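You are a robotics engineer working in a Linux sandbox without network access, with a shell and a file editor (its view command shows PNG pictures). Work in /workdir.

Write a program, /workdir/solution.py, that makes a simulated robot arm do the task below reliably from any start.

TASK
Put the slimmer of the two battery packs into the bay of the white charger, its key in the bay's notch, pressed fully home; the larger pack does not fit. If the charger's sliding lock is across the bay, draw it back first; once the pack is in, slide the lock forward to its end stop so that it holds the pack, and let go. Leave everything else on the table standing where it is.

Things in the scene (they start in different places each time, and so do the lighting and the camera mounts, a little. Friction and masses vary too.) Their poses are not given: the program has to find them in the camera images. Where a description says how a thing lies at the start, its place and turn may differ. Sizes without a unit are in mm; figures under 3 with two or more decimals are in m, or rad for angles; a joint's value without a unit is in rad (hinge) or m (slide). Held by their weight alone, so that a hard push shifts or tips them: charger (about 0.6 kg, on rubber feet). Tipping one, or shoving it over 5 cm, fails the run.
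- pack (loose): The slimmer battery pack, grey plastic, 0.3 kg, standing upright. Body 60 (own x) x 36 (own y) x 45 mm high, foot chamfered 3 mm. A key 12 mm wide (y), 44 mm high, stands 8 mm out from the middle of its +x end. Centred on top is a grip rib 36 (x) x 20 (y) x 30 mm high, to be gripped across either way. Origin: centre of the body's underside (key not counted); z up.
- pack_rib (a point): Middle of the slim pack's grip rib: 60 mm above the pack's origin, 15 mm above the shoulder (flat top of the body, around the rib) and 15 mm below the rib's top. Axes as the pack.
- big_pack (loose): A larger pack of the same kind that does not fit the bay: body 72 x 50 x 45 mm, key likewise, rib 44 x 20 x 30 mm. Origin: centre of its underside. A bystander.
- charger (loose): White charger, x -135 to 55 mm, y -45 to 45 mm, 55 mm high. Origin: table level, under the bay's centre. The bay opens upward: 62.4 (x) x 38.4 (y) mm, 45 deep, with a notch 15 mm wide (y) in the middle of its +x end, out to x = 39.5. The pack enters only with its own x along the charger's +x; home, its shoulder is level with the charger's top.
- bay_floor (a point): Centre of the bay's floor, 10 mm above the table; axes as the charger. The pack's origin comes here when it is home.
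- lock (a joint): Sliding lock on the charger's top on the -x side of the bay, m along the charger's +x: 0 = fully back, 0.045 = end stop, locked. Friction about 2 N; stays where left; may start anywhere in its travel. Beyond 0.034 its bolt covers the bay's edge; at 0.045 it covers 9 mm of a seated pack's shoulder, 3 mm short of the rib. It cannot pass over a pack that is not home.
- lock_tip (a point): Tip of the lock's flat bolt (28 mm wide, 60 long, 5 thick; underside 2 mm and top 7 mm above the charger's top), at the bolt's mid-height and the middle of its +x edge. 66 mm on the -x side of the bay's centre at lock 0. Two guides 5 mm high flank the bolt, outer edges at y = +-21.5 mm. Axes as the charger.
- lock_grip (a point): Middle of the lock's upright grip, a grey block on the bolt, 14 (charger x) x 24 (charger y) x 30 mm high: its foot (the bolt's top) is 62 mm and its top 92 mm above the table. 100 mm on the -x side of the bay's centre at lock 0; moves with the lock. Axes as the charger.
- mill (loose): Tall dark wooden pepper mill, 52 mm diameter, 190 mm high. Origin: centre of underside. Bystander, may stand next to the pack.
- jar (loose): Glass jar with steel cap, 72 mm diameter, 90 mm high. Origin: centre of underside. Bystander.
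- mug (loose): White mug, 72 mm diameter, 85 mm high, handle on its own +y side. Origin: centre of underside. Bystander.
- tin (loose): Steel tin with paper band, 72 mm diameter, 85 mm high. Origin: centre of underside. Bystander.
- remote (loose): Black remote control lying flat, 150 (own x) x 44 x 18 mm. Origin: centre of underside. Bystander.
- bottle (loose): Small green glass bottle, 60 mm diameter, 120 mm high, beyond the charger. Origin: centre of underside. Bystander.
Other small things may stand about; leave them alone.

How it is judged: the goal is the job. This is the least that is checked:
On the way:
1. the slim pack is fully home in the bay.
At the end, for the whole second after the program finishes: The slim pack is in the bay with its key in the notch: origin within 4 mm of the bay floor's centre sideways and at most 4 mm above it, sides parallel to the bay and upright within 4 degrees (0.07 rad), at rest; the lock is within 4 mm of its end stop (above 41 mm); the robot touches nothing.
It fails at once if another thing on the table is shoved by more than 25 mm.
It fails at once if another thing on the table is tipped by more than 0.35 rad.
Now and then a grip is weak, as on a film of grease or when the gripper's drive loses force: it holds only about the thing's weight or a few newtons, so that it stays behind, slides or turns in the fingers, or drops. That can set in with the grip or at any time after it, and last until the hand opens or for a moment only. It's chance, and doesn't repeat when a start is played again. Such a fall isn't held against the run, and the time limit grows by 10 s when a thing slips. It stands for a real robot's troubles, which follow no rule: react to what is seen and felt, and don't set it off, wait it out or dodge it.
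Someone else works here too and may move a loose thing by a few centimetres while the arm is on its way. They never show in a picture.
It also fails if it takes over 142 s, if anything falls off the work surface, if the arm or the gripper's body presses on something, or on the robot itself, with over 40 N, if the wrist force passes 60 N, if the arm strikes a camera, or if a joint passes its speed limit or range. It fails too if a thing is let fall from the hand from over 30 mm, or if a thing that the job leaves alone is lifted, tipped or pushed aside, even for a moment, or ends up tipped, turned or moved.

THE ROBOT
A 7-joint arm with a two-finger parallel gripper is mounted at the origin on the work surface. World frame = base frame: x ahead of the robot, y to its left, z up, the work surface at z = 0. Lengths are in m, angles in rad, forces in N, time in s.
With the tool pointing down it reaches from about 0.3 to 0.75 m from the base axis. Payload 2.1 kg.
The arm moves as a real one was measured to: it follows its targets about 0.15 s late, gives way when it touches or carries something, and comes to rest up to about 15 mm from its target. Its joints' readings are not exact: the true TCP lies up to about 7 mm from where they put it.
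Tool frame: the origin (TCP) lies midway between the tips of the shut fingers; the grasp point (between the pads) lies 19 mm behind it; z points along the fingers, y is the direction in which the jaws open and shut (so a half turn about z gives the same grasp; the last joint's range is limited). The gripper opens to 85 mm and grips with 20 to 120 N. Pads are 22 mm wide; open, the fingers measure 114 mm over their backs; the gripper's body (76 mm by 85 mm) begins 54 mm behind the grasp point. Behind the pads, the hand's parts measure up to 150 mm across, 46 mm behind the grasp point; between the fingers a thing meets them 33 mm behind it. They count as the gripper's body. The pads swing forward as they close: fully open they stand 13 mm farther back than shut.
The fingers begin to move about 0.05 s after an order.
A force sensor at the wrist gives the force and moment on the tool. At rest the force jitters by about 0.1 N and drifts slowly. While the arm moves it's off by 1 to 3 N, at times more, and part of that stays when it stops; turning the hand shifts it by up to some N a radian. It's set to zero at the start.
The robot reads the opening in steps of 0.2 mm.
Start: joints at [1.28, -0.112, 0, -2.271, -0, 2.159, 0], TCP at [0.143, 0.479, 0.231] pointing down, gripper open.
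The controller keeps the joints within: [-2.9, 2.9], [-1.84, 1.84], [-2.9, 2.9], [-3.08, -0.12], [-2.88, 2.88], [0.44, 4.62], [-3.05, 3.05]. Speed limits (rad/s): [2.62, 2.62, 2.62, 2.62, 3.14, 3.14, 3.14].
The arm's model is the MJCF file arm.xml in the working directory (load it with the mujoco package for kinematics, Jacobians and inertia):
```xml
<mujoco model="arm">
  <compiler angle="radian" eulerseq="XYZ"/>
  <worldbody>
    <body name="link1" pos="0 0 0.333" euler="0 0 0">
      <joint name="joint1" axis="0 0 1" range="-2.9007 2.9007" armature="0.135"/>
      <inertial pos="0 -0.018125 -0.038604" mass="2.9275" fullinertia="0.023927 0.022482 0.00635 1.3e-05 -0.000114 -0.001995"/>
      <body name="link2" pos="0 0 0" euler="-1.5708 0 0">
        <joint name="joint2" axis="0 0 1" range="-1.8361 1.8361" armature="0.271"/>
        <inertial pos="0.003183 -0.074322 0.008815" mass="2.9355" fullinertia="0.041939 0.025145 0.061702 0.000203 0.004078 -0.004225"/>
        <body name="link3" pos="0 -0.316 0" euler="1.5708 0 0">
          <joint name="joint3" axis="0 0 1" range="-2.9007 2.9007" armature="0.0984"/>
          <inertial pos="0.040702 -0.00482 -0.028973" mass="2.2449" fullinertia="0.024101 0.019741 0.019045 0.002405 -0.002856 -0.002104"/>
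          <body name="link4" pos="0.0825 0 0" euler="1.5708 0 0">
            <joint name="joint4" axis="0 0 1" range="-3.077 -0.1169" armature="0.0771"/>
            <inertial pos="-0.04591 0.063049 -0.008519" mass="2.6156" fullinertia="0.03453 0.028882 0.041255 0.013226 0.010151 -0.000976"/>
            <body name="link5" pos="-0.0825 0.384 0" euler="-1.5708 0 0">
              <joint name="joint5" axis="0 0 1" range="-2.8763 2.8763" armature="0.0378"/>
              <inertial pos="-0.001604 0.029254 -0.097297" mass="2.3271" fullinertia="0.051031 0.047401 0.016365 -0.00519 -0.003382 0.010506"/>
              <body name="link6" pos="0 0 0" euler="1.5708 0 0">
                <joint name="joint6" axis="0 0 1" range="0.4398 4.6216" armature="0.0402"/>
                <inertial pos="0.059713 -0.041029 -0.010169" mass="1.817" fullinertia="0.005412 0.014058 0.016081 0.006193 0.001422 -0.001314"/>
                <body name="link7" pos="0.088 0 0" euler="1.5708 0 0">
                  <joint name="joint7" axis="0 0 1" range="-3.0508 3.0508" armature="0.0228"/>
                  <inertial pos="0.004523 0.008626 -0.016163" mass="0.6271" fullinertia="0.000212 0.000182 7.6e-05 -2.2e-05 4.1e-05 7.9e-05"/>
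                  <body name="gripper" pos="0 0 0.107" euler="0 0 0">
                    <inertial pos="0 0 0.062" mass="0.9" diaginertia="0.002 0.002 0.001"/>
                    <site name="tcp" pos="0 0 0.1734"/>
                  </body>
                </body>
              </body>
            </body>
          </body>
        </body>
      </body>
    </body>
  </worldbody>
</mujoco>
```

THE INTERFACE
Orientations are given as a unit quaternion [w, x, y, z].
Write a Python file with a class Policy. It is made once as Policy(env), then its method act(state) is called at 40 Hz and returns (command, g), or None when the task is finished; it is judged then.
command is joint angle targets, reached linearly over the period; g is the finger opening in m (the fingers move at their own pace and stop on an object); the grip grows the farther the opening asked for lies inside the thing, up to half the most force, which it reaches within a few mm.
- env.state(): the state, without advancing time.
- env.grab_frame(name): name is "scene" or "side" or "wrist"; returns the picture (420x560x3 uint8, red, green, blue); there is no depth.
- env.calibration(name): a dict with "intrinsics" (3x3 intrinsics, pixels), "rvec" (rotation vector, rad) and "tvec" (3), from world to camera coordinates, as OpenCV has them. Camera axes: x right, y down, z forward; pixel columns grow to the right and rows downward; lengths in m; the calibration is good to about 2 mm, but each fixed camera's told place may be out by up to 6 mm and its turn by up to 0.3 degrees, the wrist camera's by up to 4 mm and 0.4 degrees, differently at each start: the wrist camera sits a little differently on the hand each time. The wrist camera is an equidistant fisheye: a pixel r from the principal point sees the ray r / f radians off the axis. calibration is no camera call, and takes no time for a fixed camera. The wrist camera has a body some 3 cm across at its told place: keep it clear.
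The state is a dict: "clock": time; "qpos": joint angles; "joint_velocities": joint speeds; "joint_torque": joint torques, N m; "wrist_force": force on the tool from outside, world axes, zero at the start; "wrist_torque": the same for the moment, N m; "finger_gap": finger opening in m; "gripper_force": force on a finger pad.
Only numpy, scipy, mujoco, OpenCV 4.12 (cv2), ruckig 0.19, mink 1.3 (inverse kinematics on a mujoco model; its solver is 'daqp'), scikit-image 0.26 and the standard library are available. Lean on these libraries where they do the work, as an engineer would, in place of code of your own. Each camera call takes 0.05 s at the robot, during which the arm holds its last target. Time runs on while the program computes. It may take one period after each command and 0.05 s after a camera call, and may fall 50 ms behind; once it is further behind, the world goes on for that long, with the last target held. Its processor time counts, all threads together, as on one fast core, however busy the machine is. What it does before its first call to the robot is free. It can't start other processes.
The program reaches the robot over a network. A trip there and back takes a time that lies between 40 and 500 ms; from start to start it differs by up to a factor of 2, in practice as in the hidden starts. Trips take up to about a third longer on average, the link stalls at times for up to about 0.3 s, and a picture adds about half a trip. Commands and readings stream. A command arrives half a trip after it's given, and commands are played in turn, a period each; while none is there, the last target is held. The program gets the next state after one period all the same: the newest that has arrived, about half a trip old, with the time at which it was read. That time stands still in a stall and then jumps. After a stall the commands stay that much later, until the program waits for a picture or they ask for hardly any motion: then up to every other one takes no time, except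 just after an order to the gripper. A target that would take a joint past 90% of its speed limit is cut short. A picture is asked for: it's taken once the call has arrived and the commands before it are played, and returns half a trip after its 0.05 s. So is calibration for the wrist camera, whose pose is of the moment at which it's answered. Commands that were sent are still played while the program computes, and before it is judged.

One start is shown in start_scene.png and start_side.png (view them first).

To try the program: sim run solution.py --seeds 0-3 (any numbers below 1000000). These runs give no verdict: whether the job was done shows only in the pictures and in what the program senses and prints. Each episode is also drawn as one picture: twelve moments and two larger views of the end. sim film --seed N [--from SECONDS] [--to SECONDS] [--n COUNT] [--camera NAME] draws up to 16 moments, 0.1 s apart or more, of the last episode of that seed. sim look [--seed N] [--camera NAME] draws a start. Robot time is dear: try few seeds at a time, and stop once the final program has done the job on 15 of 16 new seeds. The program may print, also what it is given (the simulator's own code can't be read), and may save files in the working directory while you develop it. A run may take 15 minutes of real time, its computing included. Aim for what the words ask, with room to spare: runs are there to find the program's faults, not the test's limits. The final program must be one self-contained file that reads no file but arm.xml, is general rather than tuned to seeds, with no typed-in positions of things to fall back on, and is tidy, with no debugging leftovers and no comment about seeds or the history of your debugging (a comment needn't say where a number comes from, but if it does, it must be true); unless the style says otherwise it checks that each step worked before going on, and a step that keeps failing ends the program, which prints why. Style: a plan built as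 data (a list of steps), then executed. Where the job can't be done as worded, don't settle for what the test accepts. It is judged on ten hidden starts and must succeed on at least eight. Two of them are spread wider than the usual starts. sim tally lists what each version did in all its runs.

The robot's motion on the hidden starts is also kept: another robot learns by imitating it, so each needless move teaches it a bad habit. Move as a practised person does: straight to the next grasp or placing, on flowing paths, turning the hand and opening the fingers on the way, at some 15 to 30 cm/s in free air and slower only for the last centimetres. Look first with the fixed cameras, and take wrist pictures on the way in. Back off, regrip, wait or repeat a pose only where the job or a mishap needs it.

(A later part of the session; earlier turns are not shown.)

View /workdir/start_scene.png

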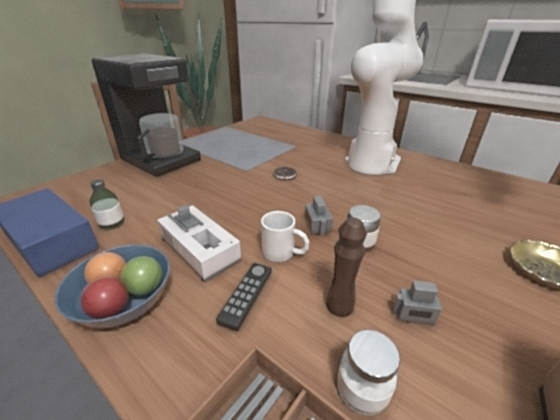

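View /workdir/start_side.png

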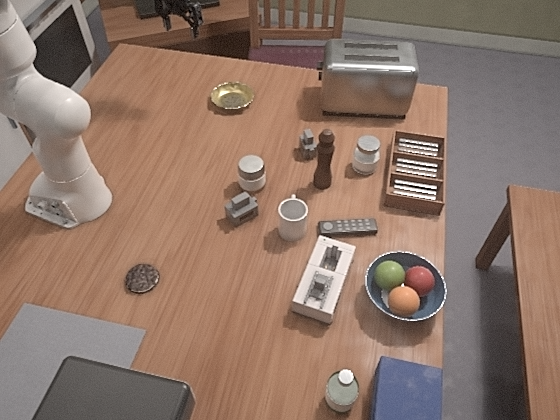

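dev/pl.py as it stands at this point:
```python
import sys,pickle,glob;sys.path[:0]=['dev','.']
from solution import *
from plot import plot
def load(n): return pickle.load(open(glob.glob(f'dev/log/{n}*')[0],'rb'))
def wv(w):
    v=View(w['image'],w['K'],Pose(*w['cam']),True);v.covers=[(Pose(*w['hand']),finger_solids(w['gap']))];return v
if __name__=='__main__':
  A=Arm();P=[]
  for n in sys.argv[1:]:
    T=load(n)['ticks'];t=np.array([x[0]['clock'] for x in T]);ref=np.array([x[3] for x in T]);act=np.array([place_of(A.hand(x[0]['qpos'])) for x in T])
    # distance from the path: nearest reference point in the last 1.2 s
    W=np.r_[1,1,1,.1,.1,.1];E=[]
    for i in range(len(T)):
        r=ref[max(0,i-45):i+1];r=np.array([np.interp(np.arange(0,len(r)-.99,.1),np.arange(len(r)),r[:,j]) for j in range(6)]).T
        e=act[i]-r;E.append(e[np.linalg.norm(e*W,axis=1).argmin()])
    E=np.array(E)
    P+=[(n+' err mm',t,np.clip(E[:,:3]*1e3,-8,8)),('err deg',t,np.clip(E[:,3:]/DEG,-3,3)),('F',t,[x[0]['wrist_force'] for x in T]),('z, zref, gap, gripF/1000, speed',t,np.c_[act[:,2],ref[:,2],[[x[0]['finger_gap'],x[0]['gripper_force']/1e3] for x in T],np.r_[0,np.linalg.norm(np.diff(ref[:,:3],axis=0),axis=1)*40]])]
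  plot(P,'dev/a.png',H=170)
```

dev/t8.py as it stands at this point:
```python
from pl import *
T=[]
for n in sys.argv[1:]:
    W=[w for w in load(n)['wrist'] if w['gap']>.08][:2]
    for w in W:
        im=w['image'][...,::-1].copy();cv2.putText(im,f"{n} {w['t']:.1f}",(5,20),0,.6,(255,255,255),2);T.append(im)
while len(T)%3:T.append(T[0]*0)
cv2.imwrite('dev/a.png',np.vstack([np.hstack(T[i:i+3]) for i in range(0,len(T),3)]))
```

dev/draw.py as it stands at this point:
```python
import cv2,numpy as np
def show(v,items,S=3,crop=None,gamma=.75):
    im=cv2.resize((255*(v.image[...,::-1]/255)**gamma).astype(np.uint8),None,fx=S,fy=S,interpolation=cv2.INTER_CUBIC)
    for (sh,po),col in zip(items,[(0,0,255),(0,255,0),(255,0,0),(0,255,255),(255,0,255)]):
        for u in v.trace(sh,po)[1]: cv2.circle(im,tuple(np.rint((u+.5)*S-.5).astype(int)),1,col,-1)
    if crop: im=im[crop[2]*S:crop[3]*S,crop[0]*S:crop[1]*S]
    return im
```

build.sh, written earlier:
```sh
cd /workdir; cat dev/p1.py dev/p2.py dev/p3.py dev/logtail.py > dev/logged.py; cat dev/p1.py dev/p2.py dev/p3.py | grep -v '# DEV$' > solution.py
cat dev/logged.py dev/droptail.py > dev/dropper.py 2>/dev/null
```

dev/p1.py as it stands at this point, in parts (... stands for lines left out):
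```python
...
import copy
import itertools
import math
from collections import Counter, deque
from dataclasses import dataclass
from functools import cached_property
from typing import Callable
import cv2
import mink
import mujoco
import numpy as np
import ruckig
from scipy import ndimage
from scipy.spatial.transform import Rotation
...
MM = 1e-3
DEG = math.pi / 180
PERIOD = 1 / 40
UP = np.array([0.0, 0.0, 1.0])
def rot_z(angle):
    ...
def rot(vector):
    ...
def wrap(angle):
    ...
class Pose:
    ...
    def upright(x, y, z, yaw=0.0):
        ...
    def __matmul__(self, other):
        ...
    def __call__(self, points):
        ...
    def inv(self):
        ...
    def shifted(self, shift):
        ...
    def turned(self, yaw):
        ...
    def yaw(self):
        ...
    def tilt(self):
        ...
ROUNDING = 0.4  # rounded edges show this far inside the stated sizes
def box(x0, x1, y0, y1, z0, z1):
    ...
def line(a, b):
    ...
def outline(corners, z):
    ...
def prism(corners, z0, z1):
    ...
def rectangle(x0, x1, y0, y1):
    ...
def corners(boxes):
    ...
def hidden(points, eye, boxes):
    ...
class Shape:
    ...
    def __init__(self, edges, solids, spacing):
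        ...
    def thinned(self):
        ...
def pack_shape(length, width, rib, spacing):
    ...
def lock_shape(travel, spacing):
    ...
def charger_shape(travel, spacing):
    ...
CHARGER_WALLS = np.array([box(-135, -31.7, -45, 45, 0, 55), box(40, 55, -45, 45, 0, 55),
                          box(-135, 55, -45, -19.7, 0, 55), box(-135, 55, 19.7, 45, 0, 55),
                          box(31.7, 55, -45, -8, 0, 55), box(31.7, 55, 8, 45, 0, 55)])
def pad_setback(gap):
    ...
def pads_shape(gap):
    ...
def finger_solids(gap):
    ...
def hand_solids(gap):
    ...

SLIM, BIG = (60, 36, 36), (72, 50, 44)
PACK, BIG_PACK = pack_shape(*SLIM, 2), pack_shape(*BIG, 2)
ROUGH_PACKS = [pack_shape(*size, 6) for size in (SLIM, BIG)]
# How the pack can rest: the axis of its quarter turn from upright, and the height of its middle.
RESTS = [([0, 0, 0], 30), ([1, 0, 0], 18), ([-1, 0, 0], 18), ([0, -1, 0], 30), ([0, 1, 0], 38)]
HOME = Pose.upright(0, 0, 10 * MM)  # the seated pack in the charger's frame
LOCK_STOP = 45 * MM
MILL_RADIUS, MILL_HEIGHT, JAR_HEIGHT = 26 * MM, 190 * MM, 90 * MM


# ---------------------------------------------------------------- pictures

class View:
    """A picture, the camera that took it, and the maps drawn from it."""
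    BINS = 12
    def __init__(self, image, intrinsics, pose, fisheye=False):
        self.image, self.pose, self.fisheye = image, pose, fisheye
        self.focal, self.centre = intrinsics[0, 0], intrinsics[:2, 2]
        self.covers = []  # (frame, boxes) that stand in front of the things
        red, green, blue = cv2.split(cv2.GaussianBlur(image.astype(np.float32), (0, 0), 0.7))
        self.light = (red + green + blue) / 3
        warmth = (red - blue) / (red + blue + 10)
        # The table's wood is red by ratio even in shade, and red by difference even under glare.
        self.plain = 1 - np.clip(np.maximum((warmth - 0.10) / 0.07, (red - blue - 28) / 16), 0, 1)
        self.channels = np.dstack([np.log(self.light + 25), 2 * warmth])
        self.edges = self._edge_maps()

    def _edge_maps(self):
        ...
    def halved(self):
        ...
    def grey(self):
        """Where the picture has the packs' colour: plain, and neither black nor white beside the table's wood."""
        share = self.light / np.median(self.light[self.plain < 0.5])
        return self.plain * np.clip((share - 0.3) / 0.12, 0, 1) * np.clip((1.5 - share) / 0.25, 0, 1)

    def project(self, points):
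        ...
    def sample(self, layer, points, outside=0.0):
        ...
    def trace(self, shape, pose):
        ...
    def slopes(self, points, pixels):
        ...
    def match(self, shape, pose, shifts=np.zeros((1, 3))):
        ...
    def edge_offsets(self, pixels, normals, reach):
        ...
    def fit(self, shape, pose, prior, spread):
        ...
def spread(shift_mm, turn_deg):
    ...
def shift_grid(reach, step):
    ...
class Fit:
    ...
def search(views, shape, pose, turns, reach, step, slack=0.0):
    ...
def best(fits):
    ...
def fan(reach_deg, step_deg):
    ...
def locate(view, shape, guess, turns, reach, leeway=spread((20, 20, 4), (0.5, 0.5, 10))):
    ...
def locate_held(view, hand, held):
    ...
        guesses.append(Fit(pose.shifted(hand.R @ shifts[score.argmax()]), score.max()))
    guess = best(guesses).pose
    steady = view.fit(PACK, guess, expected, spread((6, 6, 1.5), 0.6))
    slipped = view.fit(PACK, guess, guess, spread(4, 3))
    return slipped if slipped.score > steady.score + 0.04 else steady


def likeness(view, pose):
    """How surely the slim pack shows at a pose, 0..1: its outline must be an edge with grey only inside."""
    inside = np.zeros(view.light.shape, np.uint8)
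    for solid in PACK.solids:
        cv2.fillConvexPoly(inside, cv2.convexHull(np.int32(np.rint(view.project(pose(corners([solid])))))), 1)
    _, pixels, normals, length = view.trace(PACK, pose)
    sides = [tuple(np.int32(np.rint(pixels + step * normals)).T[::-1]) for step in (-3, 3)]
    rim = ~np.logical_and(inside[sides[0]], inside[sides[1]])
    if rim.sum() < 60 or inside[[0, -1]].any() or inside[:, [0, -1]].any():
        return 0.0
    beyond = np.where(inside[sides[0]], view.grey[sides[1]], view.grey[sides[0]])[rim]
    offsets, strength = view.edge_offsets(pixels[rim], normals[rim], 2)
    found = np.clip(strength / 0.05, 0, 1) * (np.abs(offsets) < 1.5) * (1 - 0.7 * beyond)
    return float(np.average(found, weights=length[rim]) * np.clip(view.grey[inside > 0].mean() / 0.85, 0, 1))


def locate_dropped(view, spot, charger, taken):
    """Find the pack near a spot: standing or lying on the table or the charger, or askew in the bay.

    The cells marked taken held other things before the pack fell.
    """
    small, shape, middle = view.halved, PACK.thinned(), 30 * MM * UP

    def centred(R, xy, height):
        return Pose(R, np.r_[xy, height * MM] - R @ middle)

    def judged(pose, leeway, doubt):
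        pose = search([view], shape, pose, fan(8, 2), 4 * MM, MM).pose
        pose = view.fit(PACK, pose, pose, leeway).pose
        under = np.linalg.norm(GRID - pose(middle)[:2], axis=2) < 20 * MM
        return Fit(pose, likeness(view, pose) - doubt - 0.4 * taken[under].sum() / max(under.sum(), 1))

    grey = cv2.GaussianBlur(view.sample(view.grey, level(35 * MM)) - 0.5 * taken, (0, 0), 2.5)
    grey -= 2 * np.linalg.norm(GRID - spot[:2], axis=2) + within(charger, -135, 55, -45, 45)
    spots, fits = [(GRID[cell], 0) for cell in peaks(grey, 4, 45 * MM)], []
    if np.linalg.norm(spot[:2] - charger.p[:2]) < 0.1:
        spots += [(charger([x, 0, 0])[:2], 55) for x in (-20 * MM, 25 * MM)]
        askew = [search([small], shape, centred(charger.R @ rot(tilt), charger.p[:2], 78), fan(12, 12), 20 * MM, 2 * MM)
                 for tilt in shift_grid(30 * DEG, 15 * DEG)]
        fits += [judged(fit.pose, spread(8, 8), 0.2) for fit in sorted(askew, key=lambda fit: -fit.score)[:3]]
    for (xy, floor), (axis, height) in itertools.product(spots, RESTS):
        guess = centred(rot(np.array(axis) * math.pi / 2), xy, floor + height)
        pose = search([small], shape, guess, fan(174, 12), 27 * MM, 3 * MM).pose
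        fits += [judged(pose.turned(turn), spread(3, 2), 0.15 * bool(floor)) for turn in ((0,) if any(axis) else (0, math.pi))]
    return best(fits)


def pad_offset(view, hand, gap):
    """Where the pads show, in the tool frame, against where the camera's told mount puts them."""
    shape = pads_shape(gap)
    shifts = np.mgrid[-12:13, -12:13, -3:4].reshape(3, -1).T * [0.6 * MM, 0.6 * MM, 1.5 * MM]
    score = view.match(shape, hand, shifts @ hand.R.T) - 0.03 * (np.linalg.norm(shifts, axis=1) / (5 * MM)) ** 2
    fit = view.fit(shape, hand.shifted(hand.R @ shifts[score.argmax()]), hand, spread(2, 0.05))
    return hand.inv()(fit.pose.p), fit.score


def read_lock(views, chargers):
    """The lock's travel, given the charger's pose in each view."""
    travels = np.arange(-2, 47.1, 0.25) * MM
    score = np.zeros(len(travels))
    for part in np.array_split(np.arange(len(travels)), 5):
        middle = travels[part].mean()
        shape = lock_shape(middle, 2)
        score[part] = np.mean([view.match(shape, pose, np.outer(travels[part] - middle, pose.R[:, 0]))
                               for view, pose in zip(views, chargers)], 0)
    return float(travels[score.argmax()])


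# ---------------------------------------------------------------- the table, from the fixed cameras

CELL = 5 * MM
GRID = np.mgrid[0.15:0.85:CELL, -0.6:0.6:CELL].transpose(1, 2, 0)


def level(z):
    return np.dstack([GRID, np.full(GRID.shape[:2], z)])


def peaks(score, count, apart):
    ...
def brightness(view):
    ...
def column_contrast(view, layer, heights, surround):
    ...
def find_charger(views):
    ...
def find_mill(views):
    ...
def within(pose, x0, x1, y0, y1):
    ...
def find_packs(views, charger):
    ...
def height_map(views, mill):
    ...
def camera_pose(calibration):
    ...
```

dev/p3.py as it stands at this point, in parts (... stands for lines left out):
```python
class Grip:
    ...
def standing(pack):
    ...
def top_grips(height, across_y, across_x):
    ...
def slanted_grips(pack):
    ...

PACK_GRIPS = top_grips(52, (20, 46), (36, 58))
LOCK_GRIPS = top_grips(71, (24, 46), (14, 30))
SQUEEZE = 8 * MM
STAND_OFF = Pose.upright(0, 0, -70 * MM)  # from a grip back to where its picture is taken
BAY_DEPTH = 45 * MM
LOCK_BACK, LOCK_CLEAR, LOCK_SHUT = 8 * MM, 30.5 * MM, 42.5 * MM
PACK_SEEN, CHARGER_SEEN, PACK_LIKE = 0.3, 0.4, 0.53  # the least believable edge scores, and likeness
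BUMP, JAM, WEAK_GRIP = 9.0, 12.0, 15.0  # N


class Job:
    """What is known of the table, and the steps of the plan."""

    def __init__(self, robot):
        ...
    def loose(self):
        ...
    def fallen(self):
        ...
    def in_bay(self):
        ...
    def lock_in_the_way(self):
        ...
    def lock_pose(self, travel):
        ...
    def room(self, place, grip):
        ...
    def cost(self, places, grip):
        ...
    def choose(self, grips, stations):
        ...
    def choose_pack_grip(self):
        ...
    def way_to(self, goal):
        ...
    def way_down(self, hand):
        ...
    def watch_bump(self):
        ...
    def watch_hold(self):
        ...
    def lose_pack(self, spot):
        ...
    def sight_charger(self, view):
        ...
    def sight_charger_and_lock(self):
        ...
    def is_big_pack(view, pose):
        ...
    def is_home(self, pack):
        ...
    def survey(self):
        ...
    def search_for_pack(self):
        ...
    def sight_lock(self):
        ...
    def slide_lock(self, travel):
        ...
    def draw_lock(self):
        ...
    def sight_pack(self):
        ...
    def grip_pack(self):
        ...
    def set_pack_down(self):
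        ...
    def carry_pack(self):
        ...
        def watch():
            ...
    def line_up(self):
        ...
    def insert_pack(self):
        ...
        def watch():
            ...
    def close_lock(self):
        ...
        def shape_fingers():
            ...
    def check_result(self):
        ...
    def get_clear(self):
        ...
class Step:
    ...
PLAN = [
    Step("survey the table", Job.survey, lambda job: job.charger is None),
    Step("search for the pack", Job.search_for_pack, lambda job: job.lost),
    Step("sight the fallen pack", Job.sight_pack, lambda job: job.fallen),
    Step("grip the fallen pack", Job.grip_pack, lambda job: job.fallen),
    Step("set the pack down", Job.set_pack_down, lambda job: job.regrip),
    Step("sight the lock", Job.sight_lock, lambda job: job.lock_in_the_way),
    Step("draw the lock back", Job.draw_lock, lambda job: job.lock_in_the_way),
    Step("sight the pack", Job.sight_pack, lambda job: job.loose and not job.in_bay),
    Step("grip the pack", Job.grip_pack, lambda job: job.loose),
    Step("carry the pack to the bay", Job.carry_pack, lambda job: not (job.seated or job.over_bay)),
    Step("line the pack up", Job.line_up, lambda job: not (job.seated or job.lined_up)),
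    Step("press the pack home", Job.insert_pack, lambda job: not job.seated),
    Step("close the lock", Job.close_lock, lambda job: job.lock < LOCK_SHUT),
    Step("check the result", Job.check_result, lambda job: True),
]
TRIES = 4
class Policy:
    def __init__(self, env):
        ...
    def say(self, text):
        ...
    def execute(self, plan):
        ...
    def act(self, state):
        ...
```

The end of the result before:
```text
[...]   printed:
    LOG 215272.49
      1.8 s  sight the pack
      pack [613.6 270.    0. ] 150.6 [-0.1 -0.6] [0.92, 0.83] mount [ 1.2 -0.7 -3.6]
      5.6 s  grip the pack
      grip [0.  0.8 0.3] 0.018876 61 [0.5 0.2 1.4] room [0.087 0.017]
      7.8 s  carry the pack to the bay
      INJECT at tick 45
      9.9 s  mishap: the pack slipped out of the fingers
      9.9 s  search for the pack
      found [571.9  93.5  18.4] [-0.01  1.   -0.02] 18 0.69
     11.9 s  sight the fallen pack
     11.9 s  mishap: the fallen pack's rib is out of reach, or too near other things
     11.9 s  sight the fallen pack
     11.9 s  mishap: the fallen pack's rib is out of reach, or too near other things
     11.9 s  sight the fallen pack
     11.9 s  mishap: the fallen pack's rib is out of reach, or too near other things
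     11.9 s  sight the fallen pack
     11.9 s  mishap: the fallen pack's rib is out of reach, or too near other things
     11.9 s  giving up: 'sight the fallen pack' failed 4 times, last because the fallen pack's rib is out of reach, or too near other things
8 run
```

```bash
cd /workdir; sim film --seed 14 --from 31 --to 40 --n 16 --camera wrist; python dev/pl.py 215220.64; cp dev/a.png dev/b.png; python dev/t8.py 215221 215220.91 215220.59 215271 215272 215269
```

View /workdir/pics/part_2_14.png

View /workdir/dev/b.png

View /workdir/dev/a.png

```text
picture: /workdir/pics/part_2_14.png
```

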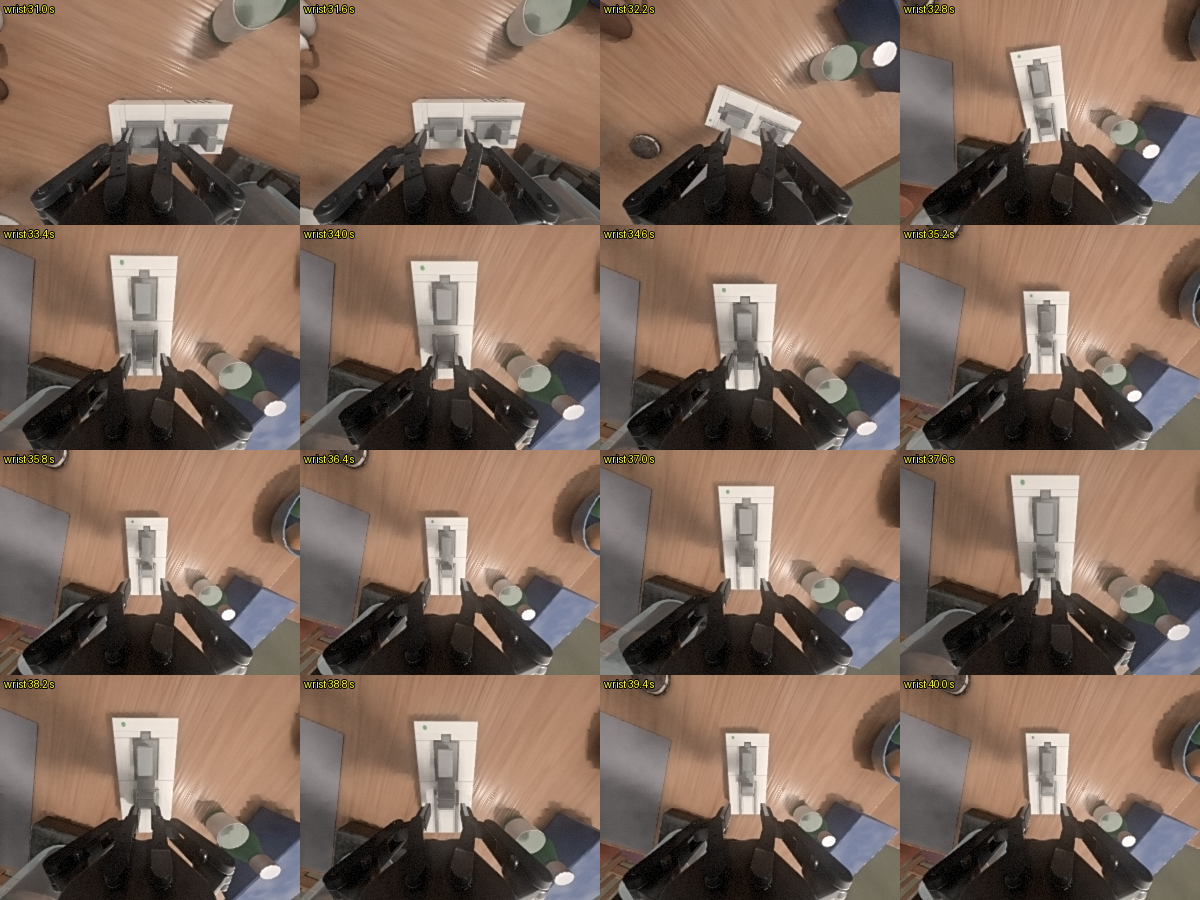

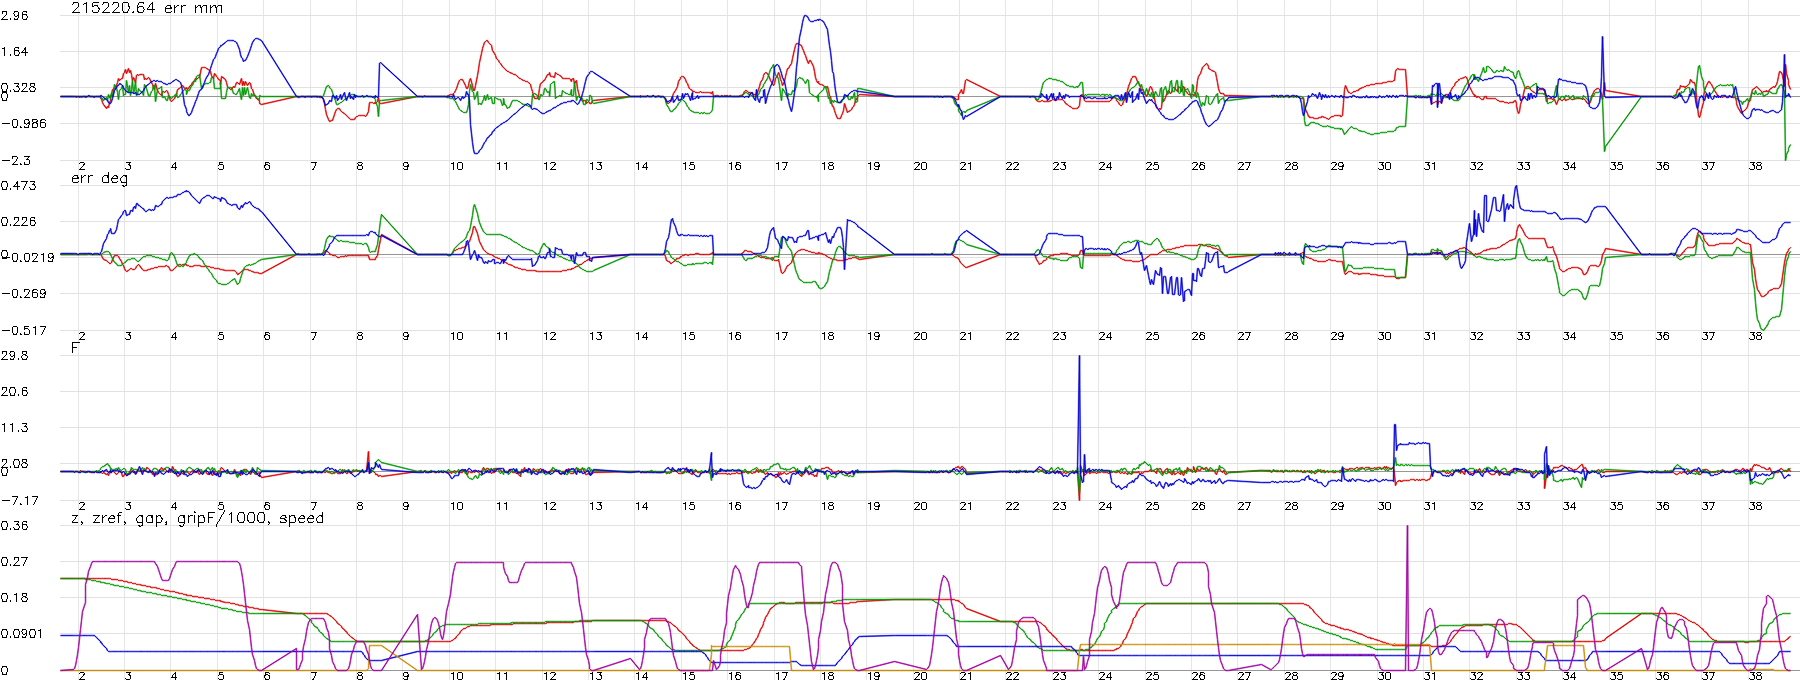

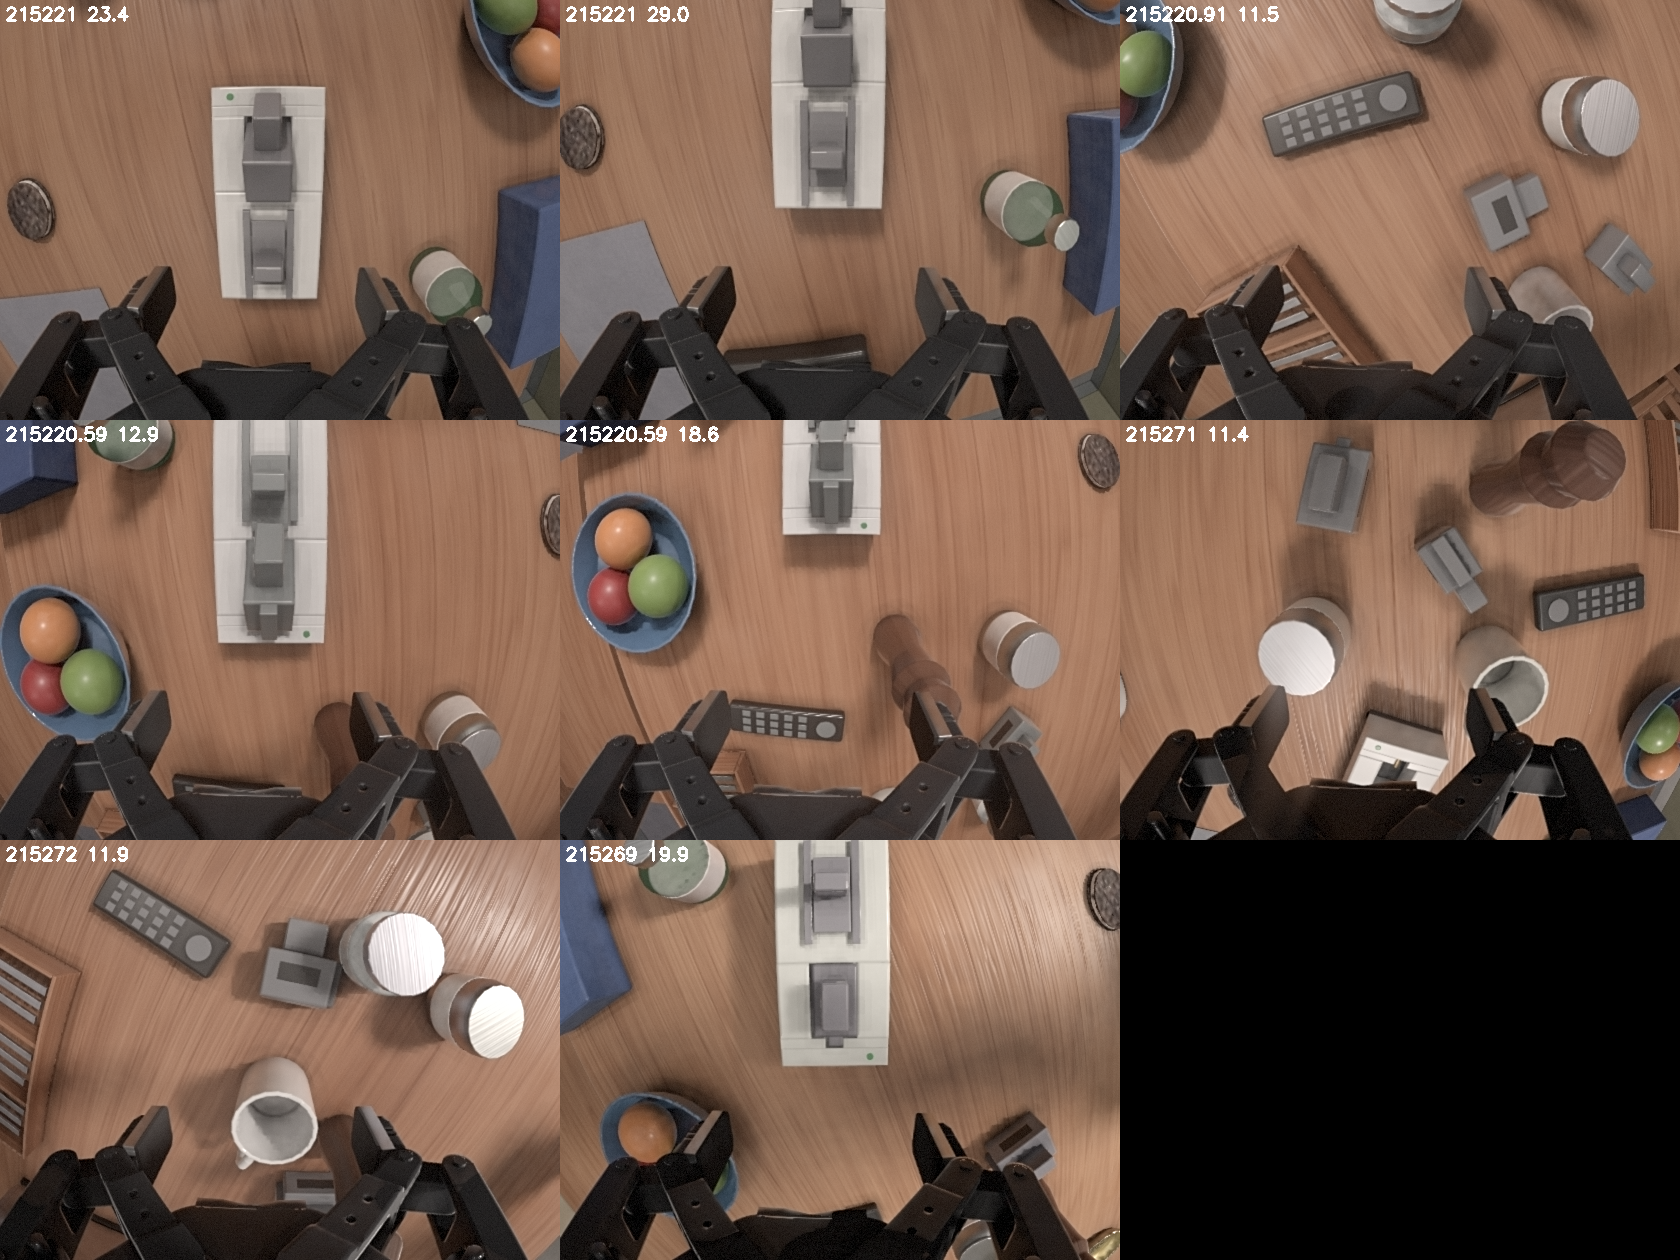

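```bash
cd /workdir; python - <<'E'
def sub(s,a,b):
    assert a in s,a
    return s.replace(a,b)
s=open('dev/p1.py').read()
a=s.index('def read_lock');b=s.index('# ---------------------------------------------------------------- the table')
s=s[:a]+'''def read_lock(views, chargers):
    """The lock's travel, given the charger's pose in each view: its edges must fit and its bolt be the dark part."""
    travels = np.arange(-2, 47.1, 0.25) * MM
    score = np.zeros(len(travels))
    for view, charger in zip(views, chargers):
        for part in np.array_split(np.arange(len(travels)), 5):
            middle = travels[part].mean()
            score[part] += view.match(lock_shape(middle, 2), charger, np.outer(travels[part] - middle, charger.R[:, 0]))
        points, pixels, _, _ = view.trace(LOCK_TRACK, charger)
        if len(points):
            shade = view.channels[..., 0][tuple(np.int32(np.rint(pixels)).T[::-1])]
            dark = np.clip((np.mean(np.percentile(shade, [25, 90])) - shade) / 0.15, -1, 1)
            on_bolt = np.abs(charger.inv()(points)[:, 0] - travels[:, None] + 96 * MM) < 30 * MM
            score += 0.15 * (2 * on_bolt - 1) @ dark / len(LOCK_TRACK.points)
    return float(travels[score.argmax()])


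'''+s[b:]
s=sub(s,"LOCK_STOP = 45 * MM\n","LOCK_TRACK = Shape(line((-133, -6, 60), (-34, -6, 60)) + line((-133, 6, 60), (-34, 6, 60)), CHARGER_WALLS, 1)\nLOCK_STOP = 45 * MM\n")
s=sub(s,"        self.channels = np.dstack","        self.blue = warmth < -0.1\n        self.channels = np.dstack")
s=sub(s,"return self.plain * np.clip((share","return self.plain * ~self.blue * np.clip((share")
a=s.index('def locate_dropped');b=s.index('def pad_offset')
s=s[:a]+'''def locate_dropped(view, spot, charger, taken):
    """Poses near a spot that the pack may have, with their likeness: standing, lying, or in or on the charger.

    The cells marked taken held other things before the pack fell.
    """
    small, shape, middle = view.halved, PACK.thinned(), 30 * MM * UP

    def centred(R, xy, height):
        return Pose(R, np.r_[xy, height * MM] - R @ middle)

    def judged(pose, leeway, doubt):
        pose = search([view], shape, pose, fan(8, 2), 4 * MM, MM).pose
        pose = view.fit(PACK, pose, pose, leeway).pose
        under = np.linalg.norm(GRID - pose(middle)[:2], axis=2) < 20 * MM
        return Fit(pose, likeness(view, pose) - doubt - 0.4 * taken[under].sum() / max(under.sum(), 1))

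    distance = np.linalg.norm(GRID - spot[:2], axis=2)
    grey = cv2.GaussianBlur(view.sample(view.grey, level(35 * MM)) - 0.5 * taken, (0, 0), 2.5)
    grey -= distance + (distance > 0.16) + within(charger, -135, 55, -45, 45)
    spots, fits = [(GRID[cell], 0) for cell in peaks(grey, 3, 45 * MM)], []
    if np.linalg.norm(spot[:2] - charger.p[:2]) < 0.1:
        spots += [(charger([x, 0, 0])[:2], 55) for x in (-20 * MM, 25 * MM)]
        # A pack in the bay looks much like the empty bay, so it always counts as possible.
        fits.append(Fit(charger @ HOME, max(judged(charger @ HOME, spread(2, 1), 0).score, PACK_LIKE)))
        tilts = [(0, angle, 0) for angle in fan(48, 6)] + [(angle, 0, 0) for angle in fan(36, 12)]
        askew = [search([small], shape, centred(charger.R @ rot(tilt), charger.p[:2], 76), fan(6, 6), 20 * MM, 2 * MM)
                 for tilt in tilts if np.abs(tilt).max() > 15 * DEG]
        fits += [judged(fit.pose, spread(5, 5), 0.1) for fit in sorted(askew, key=lambda fit: -fit.score)[:8]]
    for (xy, floor), (axis, height) in itertools.product(spots, RESTS):
        guess = centred(rot(np.array(axis) * math.pi / 2), xy, floor + height)
        pose = search([small], shape, guess, fan(174, 12), 27 * MM, 3 * MM).pose
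        turns = (0,) if any(axis) else (0, math.pi)
        fits += [judged(pose.turned(turn), spread(3, 2), 0.15 * bool(floor)) for turn in turns]
    return [fit for fit in fits if fit.score >= PACK_LIKE]


'''+s[b:]
s=sub(s,"def likeness(","PACK_SEEN, CHARGER_SEEN, PACK_LIKE = 0.3, 0.4, 0.53  # the least believable edge scores, and likeness\n\n\ndef likeness(")
open('dev/p1.py','w').write(s)
s=open('dev/p3.py').read()
s=sub(s,"PACK_SEEN, CHARGER_SEEN, PACK_LIKE = 0.3, 0.4, 0.53  # the least believable edge scores, and likeness\n","")
open('dev/p3.py','w').write(s)
E
sh dev/build.sh; cat > dev/t11.py <<'E'
from pl import *
from draw import show
np.set_printoptions(precision=2,suppress=True,linewidth=150)
names=[f.split('/')[-1][:-4] for f in sorted(glob.glob('dev/log/*'))]
T=[]
for n in names:
  L=load(n);W=L['wrist'];out=[]
  V=[View(im,np.c_[f*np.eye(2),c],Pose(R,p)) for im,f,c,R,p in L['fixed'][0]];c0,l0=find_charger(V)
  for i,w in enumerate(W):
    v=wv(w);h=Pose(*w['hand']);ch=Pose(*w['charger'])
    if w['carrying'] or np.linalg.norm(h.p[:2]-ch([-.04,0,0])[:2])>.085: continue
    ch=locate(v,charger_shape(w['lock'],3),ch,fan(8,4),.03).pose
    if w['gap']>.08:
        v.covers.append((ch,CHARGER_WALLS));F=sorted(locate_dropped(v,ch.p,ch,np.zeros(GRID.shape[:2],np.float32)),key=lambda f:-f.score)
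        print('   ',n,[(round(f.score,2),round(float(v.match(PACK,f.pose)[0]),2),round(f.pose.tilt/DEG),round(f.pose.p[2]*1e3)) for f in F[:5]]);c=np.int32(v.project(ch([0,0,.07])));T.append(show(v,[(PACK,F[0].pose)],3,(c[0]-70,c[0]+70,max(c[1]-80,0),max(c[1]-80,0)+160)))
    else:
        if w['lock']==.045: v.covers.append((ch@HOME,PACK.solids))
        out.append((round(w['lock']*1e3,1),round(read_lock([v],[ch])*1e3,1)))
  print(n,round(l0*1e3,1),out)
while len(T)%4:T.append(T[0]*0)
cv2.imwrite('dev/a.png',np.vstack([np.hstack(T[i:i+4]) for i in range(0,len(T),4)]))
E
OMP_NUM_THREADS=1 python dev/t11.py
```

View /workdir/dev/a.png

```text
213932.85 3.0 []
213935.03 27.5 []
213952.05 38.2 [(38.5, 40.0), (8.0, 9.2)]
214229.45 3.0 [(45.0, 45.0)]
214231.74 27.5 [(45.0, 45.2)]
214241.05 38.2 [(38.5, 40.0), (8.0, 10.2), (45.0, 44.8)]
214241.23 34.2 [(34.0, 34.5), (8.0, 11.5), (45.0, 44.2)]
214486.65 31.2 [(45.0, 45.5)]
214488.17 16.0 [(45.0, 44.5)]
214488.52 31.2 [(45.0, 44.5)]
214489.61 7.5 [(45.0, 45.2)]
214516.43 17.8 [(45.0, 45.8)]
214518.82 10.0 [(45.0, 45.5)]
214520.07 14.2 [(45.0, 45.2)]
214520.09 26.5 [(45.0, 44.5)]
214655.48 26.8 [(45.0, 45.0)]
214669.83 18.2 []
    214685.15 [(np.float64(0.58), 0.46, 0, 10)]
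    214685.15 [(np.float64(0.6), 0.69, 92, 18), (0.53, 0.31, 1, 10)]
214685.15 32.5 [(32.5, 33.0), (8.0, 11.8), (11.8, 11.8), (11.8, 19.8), (11.8, 1.0), (11.8, -2.0)]
214685.43 42.2 [(42.8, 43.0), (8.0, 12.0)]
214704.60 21.2 [(45.0, 44.8)]
214762.56 19.8 [(19.8, 19.2)]
    215220.59 [(0.53, 0.15, 0, 11)]
    215220.59 [(np.float64(0.6), 0.42, 44, 46), (0.53, 0.15, 0, 11)]
215220.59 26.8 []
215220.64 32.5 [(32.5, 33.0), (8.0, 11.8), (45.0, 45.2), (45.0, 44.8)]
215220.91 18.2 []
    215221.02 [(np.float64(0.69), 0.55, 91, 36), (np.float64(0.64), 0.38, 47, 56), (np.float64(0.59), 0.39, 90, 31), (np.float64(0.54), 0.47, 52, 52), (np.float64(0.53), 0.36, 25, 49)]
215221.02 42.2 [(42.8, 43.0), (8.0, 12.0)]
    215240.41 [(np.float64(0.58), 0.47, 0, 11), (np.float64(0.56), 0.44, 18, 49)]
215240.41 21.2 [(45.0, 44.8)]
    215269.89 [(np.float64(0.67), 0.38, 0, 9), (np.float64(0.59), 0.49, 90, 17)]
215269.89 32.2 [(32.5, 32.5), (8.0, 11.0), (45.0, 44.5)]
215271.73 19.8 []
215272.49 20.5 []
```

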